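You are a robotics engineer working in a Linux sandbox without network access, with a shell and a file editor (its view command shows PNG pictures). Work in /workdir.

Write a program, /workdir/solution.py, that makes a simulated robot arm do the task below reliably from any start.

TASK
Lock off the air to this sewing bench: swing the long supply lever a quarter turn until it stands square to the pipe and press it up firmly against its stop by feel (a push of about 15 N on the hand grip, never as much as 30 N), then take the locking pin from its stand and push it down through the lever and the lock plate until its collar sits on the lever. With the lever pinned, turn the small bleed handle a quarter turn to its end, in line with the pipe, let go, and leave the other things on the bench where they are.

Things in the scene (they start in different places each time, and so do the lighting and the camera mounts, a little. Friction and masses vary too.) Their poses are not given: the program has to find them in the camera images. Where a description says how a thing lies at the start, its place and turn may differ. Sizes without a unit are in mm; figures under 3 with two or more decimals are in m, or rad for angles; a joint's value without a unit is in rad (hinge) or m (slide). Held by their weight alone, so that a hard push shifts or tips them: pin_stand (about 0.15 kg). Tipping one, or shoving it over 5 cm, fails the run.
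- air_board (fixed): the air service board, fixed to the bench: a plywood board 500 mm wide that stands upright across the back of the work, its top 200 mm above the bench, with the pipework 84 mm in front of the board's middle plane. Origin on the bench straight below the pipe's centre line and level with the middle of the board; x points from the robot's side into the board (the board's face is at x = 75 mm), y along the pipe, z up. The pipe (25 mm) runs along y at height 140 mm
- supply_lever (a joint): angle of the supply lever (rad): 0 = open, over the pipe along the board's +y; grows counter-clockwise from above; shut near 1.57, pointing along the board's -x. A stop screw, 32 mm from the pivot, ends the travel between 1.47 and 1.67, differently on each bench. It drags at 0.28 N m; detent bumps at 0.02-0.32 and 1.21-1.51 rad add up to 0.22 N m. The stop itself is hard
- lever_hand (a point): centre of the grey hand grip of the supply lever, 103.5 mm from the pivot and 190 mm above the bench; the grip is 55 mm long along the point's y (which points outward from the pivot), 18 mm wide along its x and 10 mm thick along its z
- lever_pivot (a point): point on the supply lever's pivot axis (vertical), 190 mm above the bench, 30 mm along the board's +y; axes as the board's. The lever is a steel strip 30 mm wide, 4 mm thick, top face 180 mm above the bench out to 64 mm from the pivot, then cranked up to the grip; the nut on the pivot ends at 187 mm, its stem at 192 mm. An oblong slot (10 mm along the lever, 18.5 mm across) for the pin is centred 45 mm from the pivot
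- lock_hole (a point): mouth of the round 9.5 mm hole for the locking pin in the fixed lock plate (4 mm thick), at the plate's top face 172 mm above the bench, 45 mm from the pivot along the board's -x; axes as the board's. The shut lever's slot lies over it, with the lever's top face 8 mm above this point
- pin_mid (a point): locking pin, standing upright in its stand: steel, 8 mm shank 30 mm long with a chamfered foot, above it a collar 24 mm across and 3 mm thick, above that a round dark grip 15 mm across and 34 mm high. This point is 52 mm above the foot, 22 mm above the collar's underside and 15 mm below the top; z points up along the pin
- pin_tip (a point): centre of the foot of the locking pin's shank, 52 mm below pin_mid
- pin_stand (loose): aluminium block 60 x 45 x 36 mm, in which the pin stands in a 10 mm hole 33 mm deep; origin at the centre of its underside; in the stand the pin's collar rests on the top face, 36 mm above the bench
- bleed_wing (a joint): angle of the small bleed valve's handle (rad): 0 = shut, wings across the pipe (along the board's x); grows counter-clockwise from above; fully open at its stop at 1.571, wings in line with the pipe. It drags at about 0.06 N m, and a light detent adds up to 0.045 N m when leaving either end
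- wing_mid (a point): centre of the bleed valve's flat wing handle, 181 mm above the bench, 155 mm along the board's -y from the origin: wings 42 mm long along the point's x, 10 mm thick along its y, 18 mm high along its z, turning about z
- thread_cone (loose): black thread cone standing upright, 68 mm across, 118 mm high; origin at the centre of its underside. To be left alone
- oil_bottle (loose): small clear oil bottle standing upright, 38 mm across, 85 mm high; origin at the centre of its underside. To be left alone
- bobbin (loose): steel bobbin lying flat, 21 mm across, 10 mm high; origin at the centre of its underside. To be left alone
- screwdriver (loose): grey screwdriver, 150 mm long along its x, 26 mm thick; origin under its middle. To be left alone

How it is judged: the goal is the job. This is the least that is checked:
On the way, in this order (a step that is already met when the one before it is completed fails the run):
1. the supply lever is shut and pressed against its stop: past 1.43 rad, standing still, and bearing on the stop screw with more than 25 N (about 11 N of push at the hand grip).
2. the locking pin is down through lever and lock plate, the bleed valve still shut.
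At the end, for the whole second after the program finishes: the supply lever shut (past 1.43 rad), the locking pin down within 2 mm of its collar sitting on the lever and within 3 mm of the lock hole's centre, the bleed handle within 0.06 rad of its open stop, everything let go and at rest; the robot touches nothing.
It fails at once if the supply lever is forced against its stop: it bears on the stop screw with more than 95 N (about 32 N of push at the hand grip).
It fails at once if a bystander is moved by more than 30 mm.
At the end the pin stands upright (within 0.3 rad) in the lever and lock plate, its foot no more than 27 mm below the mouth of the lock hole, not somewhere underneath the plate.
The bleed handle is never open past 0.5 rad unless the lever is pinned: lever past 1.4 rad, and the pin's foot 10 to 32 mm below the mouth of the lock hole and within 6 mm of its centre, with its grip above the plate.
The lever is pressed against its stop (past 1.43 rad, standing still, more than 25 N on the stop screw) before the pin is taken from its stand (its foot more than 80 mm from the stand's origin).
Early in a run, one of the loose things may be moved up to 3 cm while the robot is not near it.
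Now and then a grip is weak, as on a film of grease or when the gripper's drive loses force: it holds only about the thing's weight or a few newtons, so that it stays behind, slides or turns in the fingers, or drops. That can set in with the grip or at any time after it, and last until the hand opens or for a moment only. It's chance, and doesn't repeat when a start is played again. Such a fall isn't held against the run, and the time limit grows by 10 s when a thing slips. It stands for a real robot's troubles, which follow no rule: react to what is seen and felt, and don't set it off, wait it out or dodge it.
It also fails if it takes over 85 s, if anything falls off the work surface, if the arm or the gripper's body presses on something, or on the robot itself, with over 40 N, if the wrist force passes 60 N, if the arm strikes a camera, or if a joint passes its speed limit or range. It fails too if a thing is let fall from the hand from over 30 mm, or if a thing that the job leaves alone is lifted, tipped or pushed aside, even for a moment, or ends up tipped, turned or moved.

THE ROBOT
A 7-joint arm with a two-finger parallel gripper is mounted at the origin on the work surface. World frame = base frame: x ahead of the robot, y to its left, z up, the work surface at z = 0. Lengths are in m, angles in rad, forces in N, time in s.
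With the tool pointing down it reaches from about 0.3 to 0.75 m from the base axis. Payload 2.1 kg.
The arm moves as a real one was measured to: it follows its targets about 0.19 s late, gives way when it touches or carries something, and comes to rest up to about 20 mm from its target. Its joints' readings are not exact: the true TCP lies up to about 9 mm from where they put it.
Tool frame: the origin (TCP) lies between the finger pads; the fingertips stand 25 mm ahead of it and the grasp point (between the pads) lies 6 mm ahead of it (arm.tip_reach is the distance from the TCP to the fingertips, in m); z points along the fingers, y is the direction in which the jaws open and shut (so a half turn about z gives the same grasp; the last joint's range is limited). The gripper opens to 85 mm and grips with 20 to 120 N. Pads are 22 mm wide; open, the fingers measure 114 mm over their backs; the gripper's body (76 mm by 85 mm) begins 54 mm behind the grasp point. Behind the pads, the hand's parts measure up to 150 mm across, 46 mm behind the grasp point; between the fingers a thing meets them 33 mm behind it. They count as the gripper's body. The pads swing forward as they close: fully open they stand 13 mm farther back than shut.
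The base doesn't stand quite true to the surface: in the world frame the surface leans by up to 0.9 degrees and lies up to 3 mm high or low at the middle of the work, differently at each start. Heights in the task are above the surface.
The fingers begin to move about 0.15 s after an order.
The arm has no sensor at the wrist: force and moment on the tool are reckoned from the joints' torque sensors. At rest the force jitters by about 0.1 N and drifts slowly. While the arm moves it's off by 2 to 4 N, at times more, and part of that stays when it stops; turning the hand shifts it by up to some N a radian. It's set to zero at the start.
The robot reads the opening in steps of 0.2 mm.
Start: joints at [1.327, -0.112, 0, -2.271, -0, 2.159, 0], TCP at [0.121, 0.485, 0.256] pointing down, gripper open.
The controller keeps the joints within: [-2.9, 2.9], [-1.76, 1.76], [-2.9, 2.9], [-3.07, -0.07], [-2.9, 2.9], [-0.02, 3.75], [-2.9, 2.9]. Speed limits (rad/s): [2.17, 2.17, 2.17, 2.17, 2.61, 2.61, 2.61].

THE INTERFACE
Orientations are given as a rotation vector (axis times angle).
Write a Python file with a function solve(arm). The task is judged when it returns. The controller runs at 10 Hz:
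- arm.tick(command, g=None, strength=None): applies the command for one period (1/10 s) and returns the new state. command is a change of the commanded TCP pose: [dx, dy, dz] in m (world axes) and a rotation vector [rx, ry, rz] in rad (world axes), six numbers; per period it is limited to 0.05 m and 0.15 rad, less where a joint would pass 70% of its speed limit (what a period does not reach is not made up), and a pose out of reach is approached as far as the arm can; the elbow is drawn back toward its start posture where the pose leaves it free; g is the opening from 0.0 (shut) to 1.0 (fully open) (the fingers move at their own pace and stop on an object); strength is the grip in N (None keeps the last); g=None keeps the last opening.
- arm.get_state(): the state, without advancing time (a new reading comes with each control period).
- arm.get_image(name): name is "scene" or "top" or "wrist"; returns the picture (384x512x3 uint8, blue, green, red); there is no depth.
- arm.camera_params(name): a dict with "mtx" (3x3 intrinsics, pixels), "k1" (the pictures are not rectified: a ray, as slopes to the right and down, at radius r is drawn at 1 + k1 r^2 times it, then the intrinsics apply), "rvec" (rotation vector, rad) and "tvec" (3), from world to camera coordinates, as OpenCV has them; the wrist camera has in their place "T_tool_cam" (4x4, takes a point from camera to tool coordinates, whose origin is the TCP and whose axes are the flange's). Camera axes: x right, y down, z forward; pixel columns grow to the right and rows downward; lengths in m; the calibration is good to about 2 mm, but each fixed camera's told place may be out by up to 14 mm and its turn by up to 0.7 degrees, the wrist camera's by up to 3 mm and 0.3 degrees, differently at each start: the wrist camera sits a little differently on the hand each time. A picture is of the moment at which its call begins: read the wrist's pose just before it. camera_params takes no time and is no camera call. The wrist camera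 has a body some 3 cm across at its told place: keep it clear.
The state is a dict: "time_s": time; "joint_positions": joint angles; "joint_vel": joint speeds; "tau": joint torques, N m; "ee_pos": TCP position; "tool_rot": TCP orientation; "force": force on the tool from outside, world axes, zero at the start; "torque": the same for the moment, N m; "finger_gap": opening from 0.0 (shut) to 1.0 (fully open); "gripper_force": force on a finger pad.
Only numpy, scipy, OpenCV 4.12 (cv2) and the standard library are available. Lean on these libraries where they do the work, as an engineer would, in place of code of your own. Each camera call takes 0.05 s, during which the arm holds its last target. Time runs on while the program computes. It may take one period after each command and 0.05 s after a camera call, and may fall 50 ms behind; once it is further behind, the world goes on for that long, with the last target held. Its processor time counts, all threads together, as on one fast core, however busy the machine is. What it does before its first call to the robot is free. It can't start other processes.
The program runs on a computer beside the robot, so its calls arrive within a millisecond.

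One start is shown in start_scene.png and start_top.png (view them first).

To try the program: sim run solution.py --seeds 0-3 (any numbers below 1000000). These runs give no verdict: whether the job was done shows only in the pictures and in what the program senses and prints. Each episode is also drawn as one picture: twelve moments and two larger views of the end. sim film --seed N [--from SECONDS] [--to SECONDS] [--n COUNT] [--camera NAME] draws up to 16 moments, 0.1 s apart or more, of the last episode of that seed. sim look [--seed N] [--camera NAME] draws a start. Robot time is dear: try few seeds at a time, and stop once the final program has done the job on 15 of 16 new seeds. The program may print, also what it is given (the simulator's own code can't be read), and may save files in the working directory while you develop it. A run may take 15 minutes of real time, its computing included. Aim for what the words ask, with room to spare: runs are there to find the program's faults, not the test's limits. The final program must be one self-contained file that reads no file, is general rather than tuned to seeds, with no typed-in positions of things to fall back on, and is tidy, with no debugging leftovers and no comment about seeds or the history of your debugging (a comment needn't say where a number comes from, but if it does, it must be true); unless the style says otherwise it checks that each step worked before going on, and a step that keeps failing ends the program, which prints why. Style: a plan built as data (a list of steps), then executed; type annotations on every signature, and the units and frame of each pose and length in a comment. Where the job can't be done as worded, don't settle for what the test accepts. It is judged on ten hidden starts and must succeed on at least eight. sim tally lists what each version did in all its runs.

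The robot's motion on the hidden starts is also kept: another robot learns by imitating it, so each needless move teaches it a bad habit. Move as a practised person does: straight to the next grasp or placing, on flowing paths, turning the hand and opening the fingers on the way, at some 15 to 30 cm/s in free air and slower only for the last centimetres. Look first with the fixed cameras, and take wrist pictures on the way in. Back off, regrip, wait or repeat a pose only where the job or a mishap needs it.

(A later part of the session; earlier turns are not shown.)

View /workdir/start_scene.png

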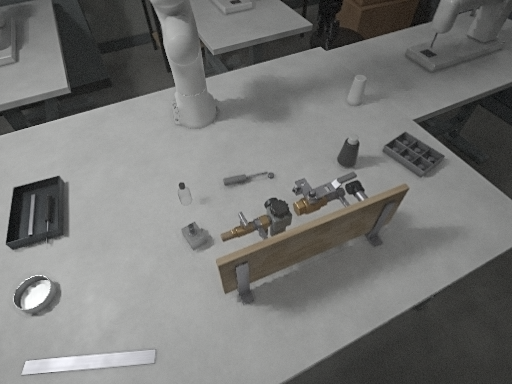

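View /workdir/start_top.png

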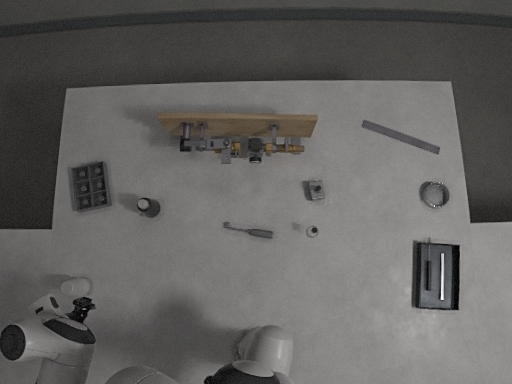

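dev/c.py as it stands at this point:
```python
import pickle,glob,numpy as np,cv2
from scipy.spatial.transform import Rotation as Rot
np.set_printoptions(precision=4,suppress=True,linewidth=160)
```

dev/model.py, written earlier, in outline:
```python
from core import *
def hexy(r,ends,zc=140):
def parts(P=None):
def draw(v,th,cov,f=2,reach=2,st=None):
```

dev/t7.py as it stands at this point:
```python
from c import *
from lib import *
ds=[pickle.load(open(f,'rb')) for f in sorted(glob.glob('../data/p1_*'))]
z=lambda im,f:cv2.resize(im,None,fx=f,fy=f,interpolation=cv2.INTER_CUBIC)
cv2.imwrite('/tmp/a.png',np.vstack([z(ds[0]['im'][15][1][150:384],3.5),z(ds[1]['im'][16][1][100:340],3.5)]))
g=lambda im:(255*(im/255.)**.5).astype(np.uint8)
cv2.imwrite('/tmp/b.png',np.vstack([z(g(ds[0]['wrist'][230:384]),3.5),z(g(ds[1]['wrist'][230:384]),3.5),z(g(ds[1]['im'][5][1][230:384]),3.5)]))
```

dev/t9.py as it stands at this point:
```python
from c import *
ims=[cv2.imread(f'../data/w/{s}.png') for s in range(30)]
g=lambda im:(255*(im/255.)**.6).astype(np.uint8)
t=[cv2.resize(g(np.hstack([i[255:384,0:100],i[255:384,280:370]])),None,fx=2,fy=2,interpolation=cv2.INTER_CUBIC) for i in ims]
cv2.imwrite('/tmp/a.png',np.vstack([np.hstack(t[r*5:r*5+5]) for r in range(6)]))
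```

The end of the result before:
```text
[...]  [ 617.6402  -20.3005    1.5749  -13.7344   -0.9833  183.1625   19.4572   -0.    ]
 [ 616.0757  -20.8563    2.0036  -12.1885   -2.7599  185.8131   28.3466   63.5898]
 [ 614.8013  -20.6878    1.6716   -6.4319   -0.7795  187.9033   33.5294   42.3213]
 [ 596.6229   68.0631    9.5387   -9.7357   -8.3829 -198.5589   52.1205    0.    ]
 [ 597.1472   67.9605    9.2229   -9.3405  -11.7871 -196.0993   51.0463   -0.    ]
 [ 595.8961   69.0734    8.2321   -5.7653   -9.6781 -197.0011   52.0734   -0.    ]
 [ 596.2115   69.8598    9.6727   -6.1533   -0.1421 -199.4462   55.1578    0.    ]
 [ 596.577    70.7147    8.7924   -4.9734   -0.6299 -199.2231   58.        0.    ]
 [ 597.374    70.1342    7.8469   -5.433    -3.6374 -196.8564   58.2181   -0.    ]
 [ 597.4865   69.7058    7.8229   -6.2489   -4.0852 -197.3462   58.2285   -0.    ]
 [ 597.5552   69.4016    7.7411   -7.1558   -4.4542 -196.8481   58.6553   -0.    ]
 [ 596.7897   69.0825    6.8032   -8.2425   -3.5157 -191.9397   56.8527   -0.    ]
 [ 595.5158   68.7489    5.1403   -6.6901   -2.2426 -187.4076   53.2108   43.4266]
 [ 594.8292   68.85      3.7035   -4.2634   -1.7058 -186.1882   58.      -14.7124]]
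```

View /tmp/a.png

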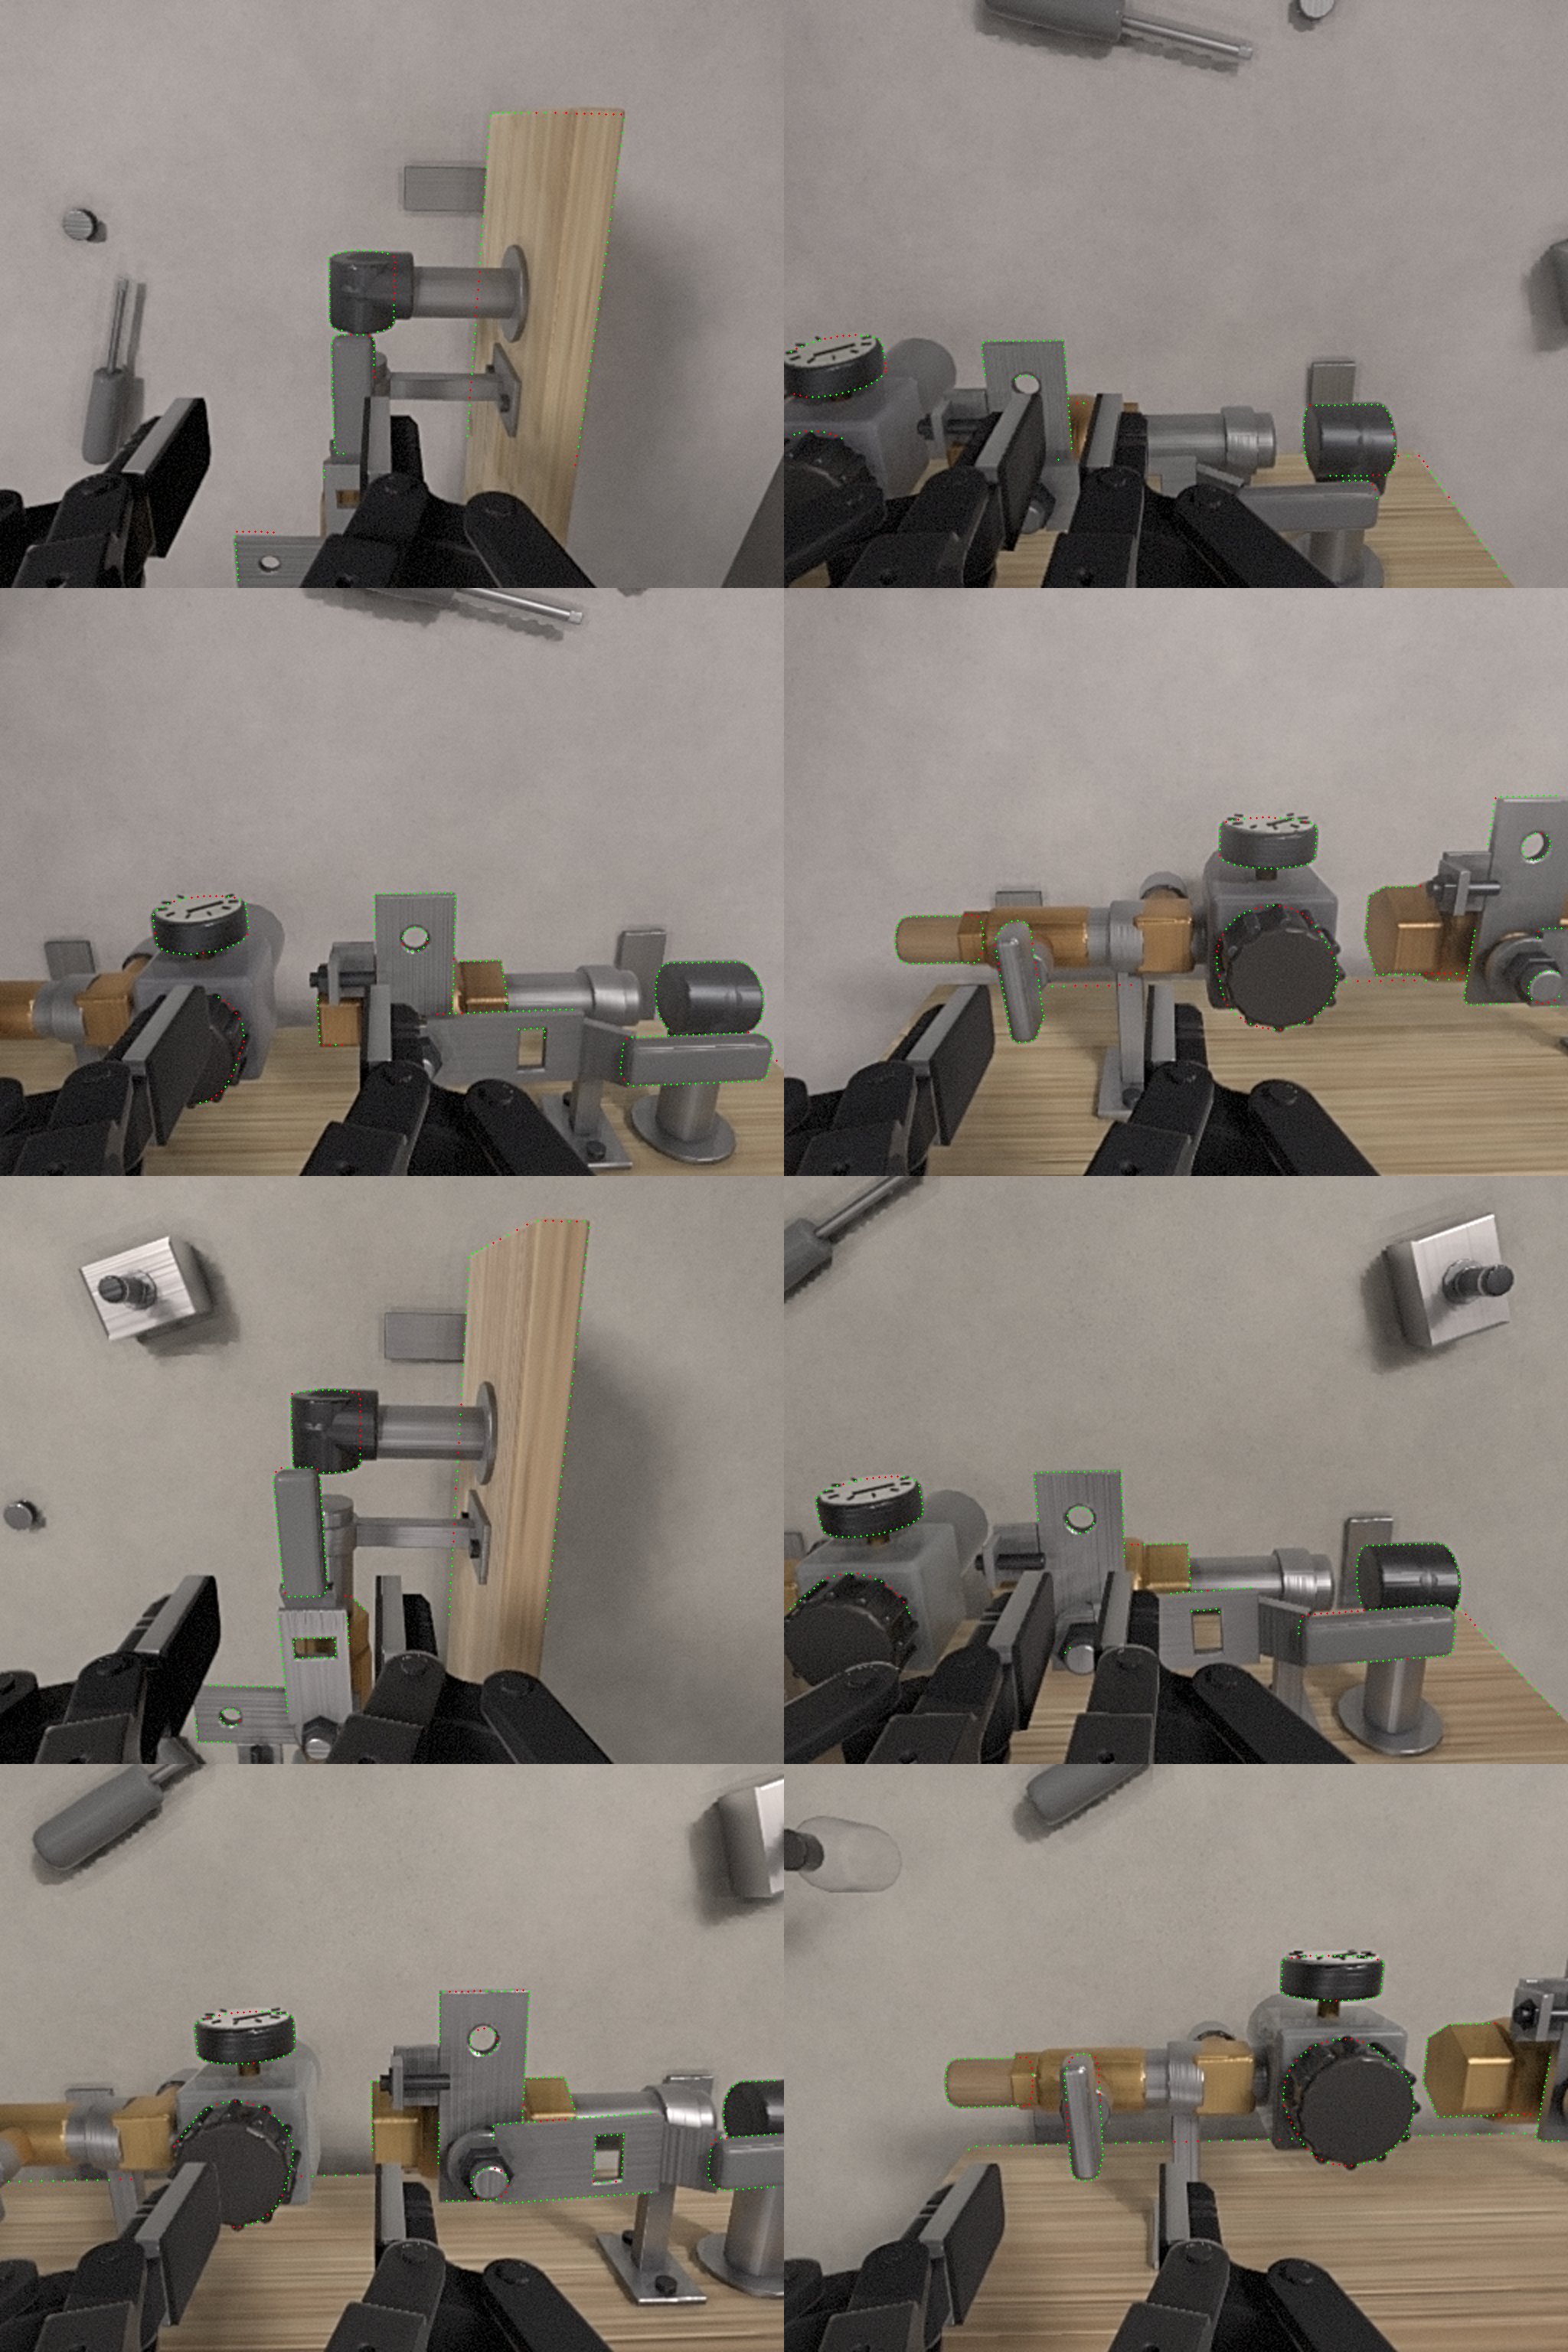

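```bash
cd /workdir; mkdir -p data/t; for s in $(seq 0 71); do f=$(sim look --seed $s --camera top | awk '{print $2}'); mv $f data/t/$s.png; done; cd dev; cat > t11.py <<'E'
from c import *
from model import *
import time
from scipy.ndimage import maximum_filter
d=pickle.load(open(sorted(glob.glob('../data/p1_*'))[1],'rb'));P=d['top_p'];pose=np.linalg.inv(transform(P['tvec'],P['rvec']))
def cands(v):
    dog=cv2.GaussianBlur(v.light,(0,0),4)-cv2.GaussianBlur(v.light,(0,0),1.5)
    pix=np.argwhere((dog==maximum_filter(dog,7))&(dog>0.03))[:,::-1]
    W=v.on_level(pix,0.058);r=np.hypot(W[:,0],W[:,1]);k=(r>.28)&(r<.78)&(W[:,0]>.15)
    out=[]
    yaws=np.arange(0,np.pi,np.pi/16);t=np.linspace(-.75,.75,6)
    def rect(a,b): return np.array([[[a,b*u,0] for u in t],[[-a,b*u,0] for u in t],[[a*u,b,0] for u in t],[[a*u,-b,0] for u in t]])
    rs=np.array([rect(.030+e,.0225+e) for e in(-.003,.003)]) #2,4,6,3
    R=Rotation.from_rotvec(np.outer(yaws,UP)).as_matrix();rs=np.einsum('yij,eskj->yeski',R,rs)
    sh=np.array([[a,b,-.022] for a in(-.003,0,.003) for b in(-.003,0,.003)])
    ang=np.linspace(0,2*np.pi,16,endpoint=False);circ=np.c_[np.cos(ang),np.sin(ang),0*ang]
    for p,w in zip(pix[k],W[k]):
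        ring=sample(v.light,v.project(w-.022*UP+circ*.019)[None])[0];dark=np.percentile(ring,25)-v.light[p[1],p[0]]
        if dark<.03: continue
        uv=v.project(w+sh[:,None,None,None,None]+rs);val=sample(v.light,uv.reshape(-1,6,2)).reshape(uv.shape[:-1])
        df=val[:,:,1]-val[:,:,0];e=np.maximum(abs(df.mean(-1))-0.7*df.std(-1),0);sc=np.sqrt(np.minimum(e,.2)).mean(-1)**2
        i=np.unravel_index(sc.argmax(),sc.shape)
        out.append((sc.max()*np.sqrt(min(dark,.3)),sc.max(),dark,p,w,yaws[i[1]]))
    return sorted(out,key=lambda o:-o[0])
ims=[]
for s in range(72):
    v=View(cv2.imread(f'../data/t/{s}.png'),P,pose);t0=time.time();c=cands(v);dt=time.time()-t0
    row=[]
    for o in c[:2]:
        im=cv2.resize(cv2.getRectSubPix(v.image,(40,40),tuple(map(float,o[3]))),None,fx=3,fy=3,interpolation=cv2.INTER_CUBIC);im=cv2.convertScaleAbs(im,alpha=1.4)
        cv2.putText(im,'%d %.0f %.2f'%(s,o[0]*1e3,o[2]),(0,12),0,.4,(0,255,0));row.append(im)
    ims.append(np.hstack(row))
print(dt,len(c));mont(ims,8,'/tmp/a.png')
E
python3 t11.py
```

View /tmp/a.png

```text
0.042740583419799805 81
```

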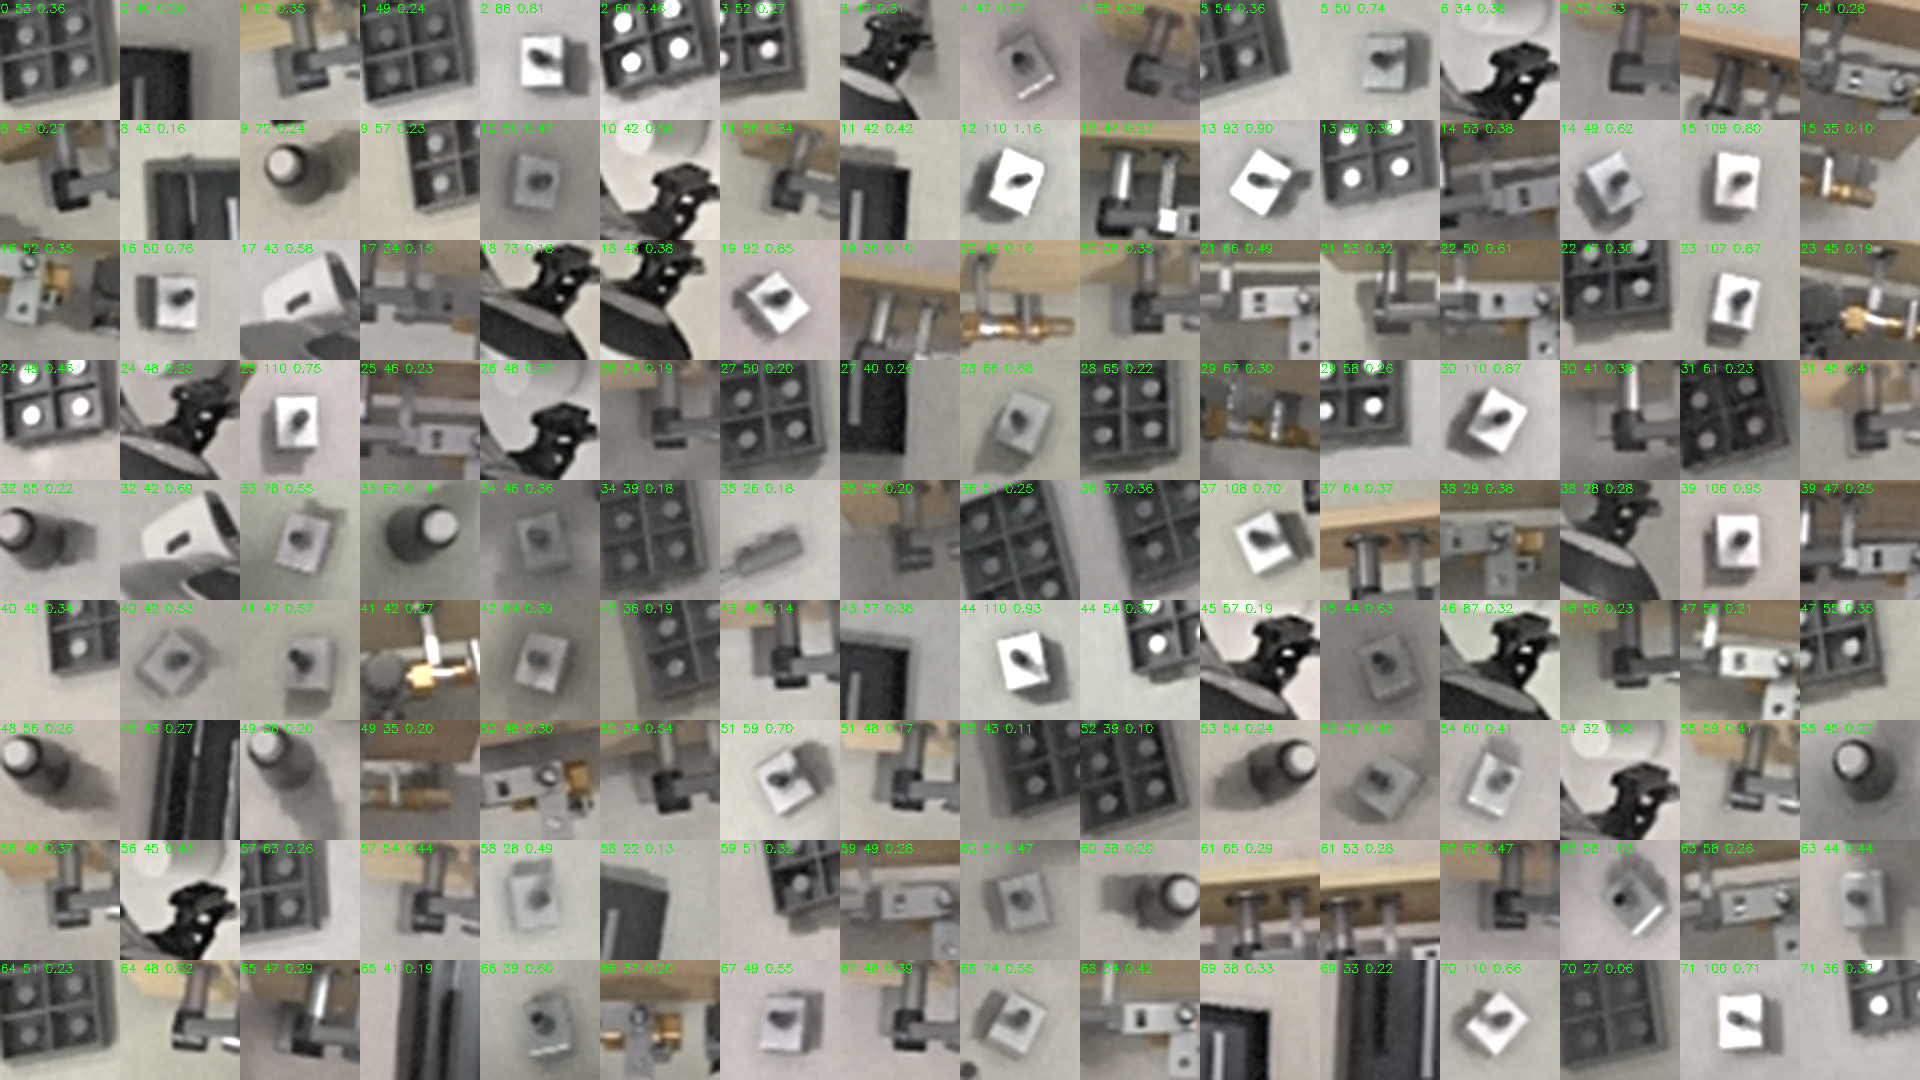

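```bash
cd /workdir/dev; python3 - <<'E'
s=open('t11.py').read()
s=s.replace("        if dark<.03: continue\n","""        if dark<.08: continue
        far=sample(v.light,v.project(w-.04*UP+circ*.062)[None])[0];lv=bg[p[1]//4,p[0]//4]
        if np.percentile(abs(far-lv),60)>.13 or np.median(ring)<lv-.5: continue
""")
s=s.replace("    out=[]\n","    out=[];bg=np.log(cv2.medianBlur(cv2.cvtColor(v.image[::4,::4].copy(),cv2.COLOR_BGR2GRAY),21)+25.)\n    wood=cv2.dilate((v.warmth>np.median(v.warmth)+.15).astype(np.uint8),np.ones((21,21),np.uint8));k&=wood[pix[:,1],pix[:,0]]==0\n")
s=s.replace("sc.max()*np.sqrt(min(dark,.3))","sc.max()*min(dark,.5)")
open('t11.py','w').write(s)
E
python3 t11.py
```

View /tmp/a.png

```text
0.028882980346679688 25
```

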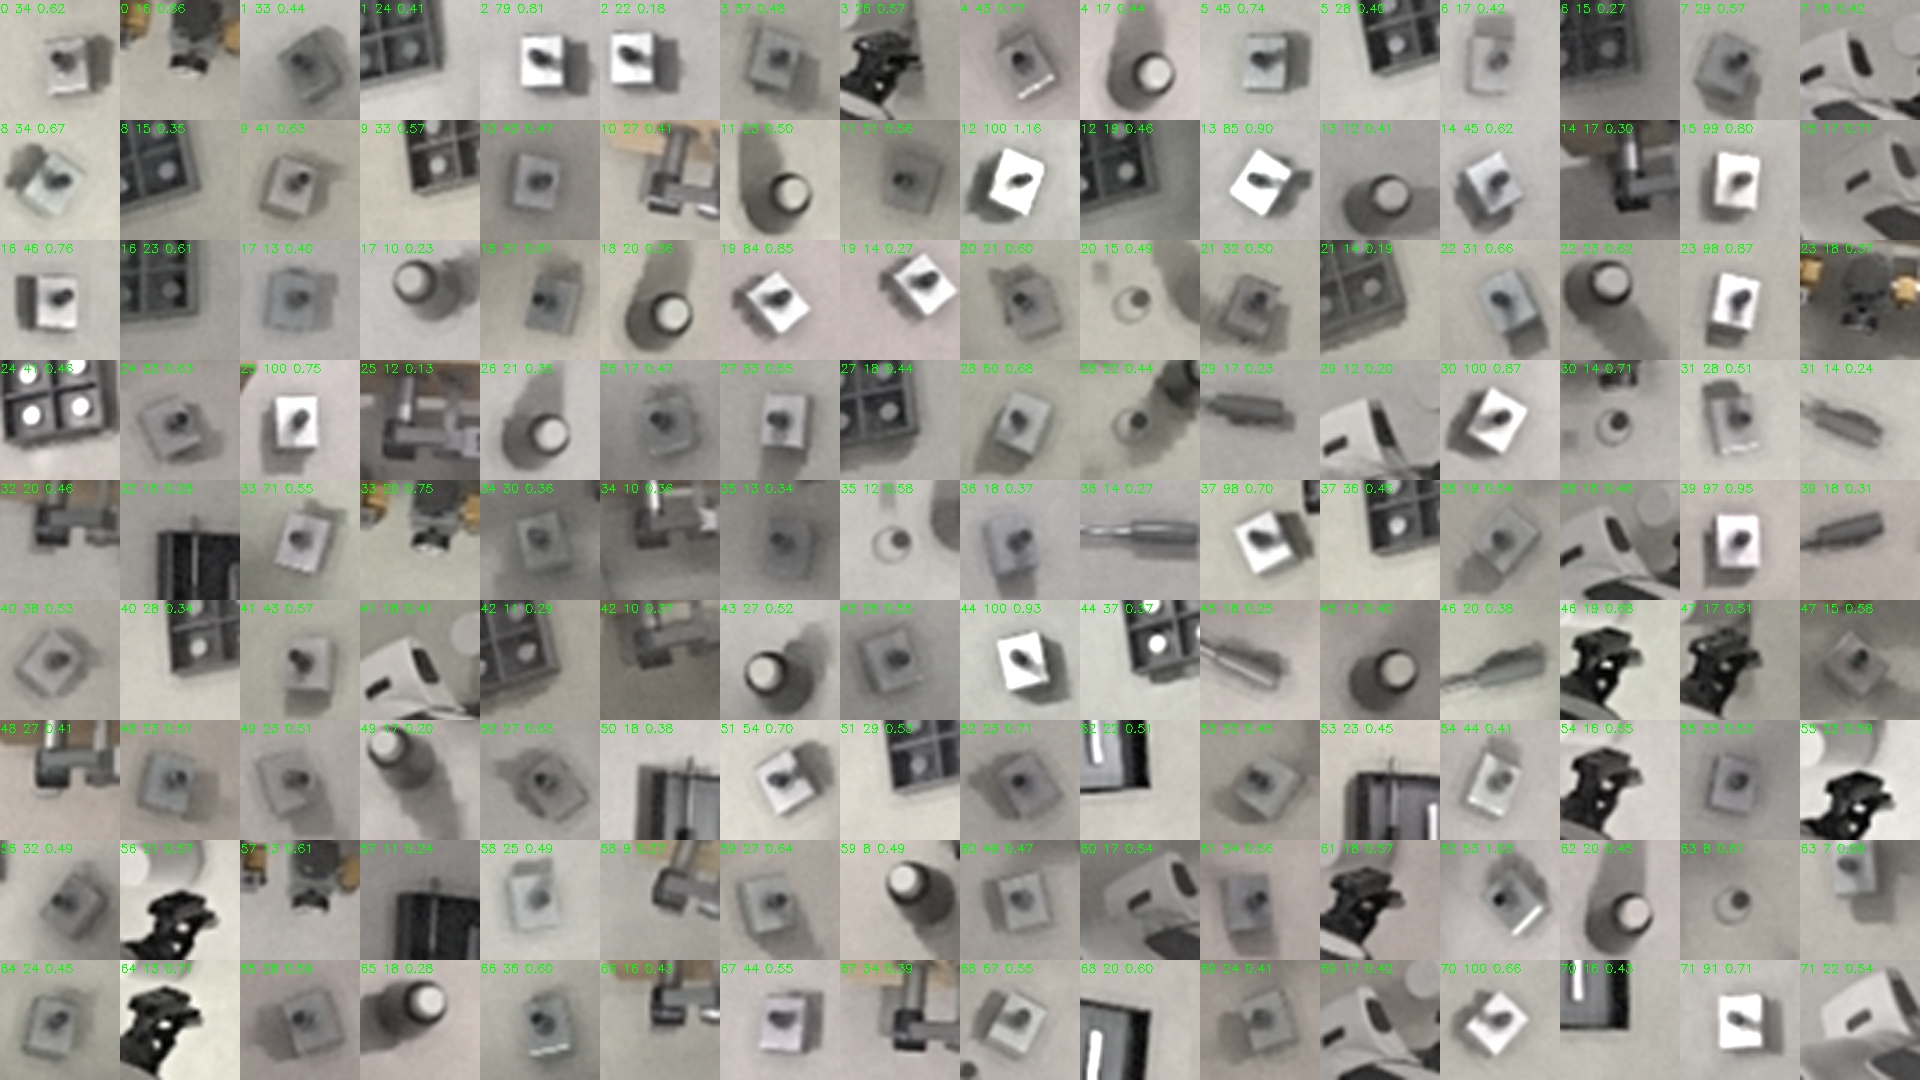

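```bash
cd /workdir/dev; cat > t11.py <<'E'
from c import *
from model import *
import time
from scipy.ndimage import maximum_filter
d=pickle.load(open(sorted(glob.glob('../data/p1_*'))[1],'rb'));P=d['top_p'];pose=np.linalg.inv(transform(P['tvec'],P['rvec']))
def cands(v):
    dog=cv2.GaussianBlur(v.light,(0,0),3)-cv2.GaussianBlur(v.light,(0,0),1.3)
    pix=np.argwhere((dog==maximum_filter(dog,5))&(dog>0.03))[:,::-1]
    W=v.on_level(pix,0.062);r=np.hypot(W[:,0],W[:,1]);k=(r>.28)&(r<.78)&(W[:,0]>.2)
    out=[]
    m=(v.warmth>np.median(v.warmth)+.18).astype(np.uint8);n,l,st,_=cv2.connectedComponentsWithStats(m)
    wood=cv2.dilate((l==1+st[1:,4].argmax()).astype(np.uint8),np.ones((55,1),np.uint8));k&=wood[pix[:,1],pix[:,0]]==0
    yaws=np.arange(0,np.pi,np.pi/16);t=np.linspace(-.75,.75,6)
    def rect(a,b): return np.array([[[a,b*u,0] for u in t],[[-a,b*u,0] for u in t],[[a*u,b,0] for u in t],[[a*u,-b,0] for u in t]])
    rs=np.array([rect(.030+e,.0225+e) for e in(-.003,.003)]) #2,4,6,3
    R=Rotation.from_rotvec(np.outer(yaws,UP)).as_matrix();rs=np.einsum('yij,eskj->yeski',R,rs)
    g=(-.004,-.002,0,.002,.004);sh=np.array([[a,b,-.026] for a in g for b in g])
    ang=np.linspace(0,2*np.pi,16,endpoint=False);circ=np.c_[np.cos(ang),np.sin(ang),0*ang]
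    for p,w in zip(pix[k],W[k]):
        ring=sample(v.light,v.project(w-.02*UP+circ*.018)[None])[0];dark=np.percentile(ring,10)-v.light[p[1],p[0]]
        clos=dark/(np.percentile(ring,85)-v.light[p[1],p[0]])
        if dark<.12 or clos<.3: continue
        far=sample(v.light,v.project(w-.04*UP+circ*.07)[None])[0];cl=np.median(abs(far-np.roll(far,1)))
        uv=v.project(w+sh[:,None,None,None,None]+rs);val=sample(v.light,uv.reshape(-1,6,2)).reshape(uv.shape[:-1])
        df=val[:,:,1]-val[:,:,0];e=np.maximum(abs(df.mean(-1))-0.7*df.std(-1),0);sc=np.sqrt(np.minimum(e,.15)).mean(-1)**2
        i=np.unravel_index(sc.argmax(),sc.shape)
        out.append((sc.max()*min(dark,.4)*min(clos,.6)/.6/(1+(cl/.08)**2),sc.max(),dark,p,w,yaws[i[1]],clos,cl))
    return sorted(out,key=lambda o:-o[0])
ims=[];WW=[]
for s in range(72):
    v=View(cv2.imread(f'../data/t/{s}.png'),P,pose);t0=time.time();c=cands(v);dt=time.time()-t0
    row=[];WW.append(c[0][4])
    for o in (c+c)[:2]:
        im=cv2.resize(cv2.getRectSubPix(v.image,(40,40),tuple(map(float,o[3]))),None,fx=3,fy=3,interpolation=cv2.INTER_CUBIC);im=cv2.convertScaleAbs(im,alpha=1.4)
        cv2.putText(im,'%d %.0f %.0f'%(s,o[0]*1e3,o[1]*1e3),(0,12),0,.45,(0,255,0));cv2.putText(im,'%.2f %.2f %.2f'%(o[2],o[6],o[7]),(0,115),0,.45,(0,255,255));row.append(im)
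    ims.append(np.hstack(row))
WW=np.array(WW);print(dt,len(c),WW[:,0].min(),WW[:,0].max(),np.sort(abs(WW[:,1])));mont(ims,8,'/tmp/a.png')
E
python3 t11.py
```

View /tmp/a.png

```text
0.027576446533203125 8 0.20203658020130566 0.5973561499632658 [0.2031 0.2127 0.2322 0.2354 0.2416 0.2499 0.2549 0.2568 0.2579 0.2618 0.2643 0.2657 0.2685 0.2746 0.289  0.2901 0.292  0.2923 0.2933 0.2991 0.3039 0.3064
 0.3067 0.3115 0.3127 0.3178 0.3193 0.3223 0.3235 0.3243 0.3265 0.3265 0.3266 0.3288 0.3322 0.3338 0.3347 0.3363 0.3365 0.3389 0.3391 0.344  0.3453 0.3504
 0.3513 0.3518 0.3588 0.3595 0.3613 0.3657 0.3661 0.3789 0.3797 0.3806 0.3815 0.3844 0.3936 0.3976 0.4019 0.406  0.4127 0.4147 0.4187 0.4197 0.4198 0.4235
 0.4261 0.4268 0.4298 0.5053 0.5177 0.5991]
```

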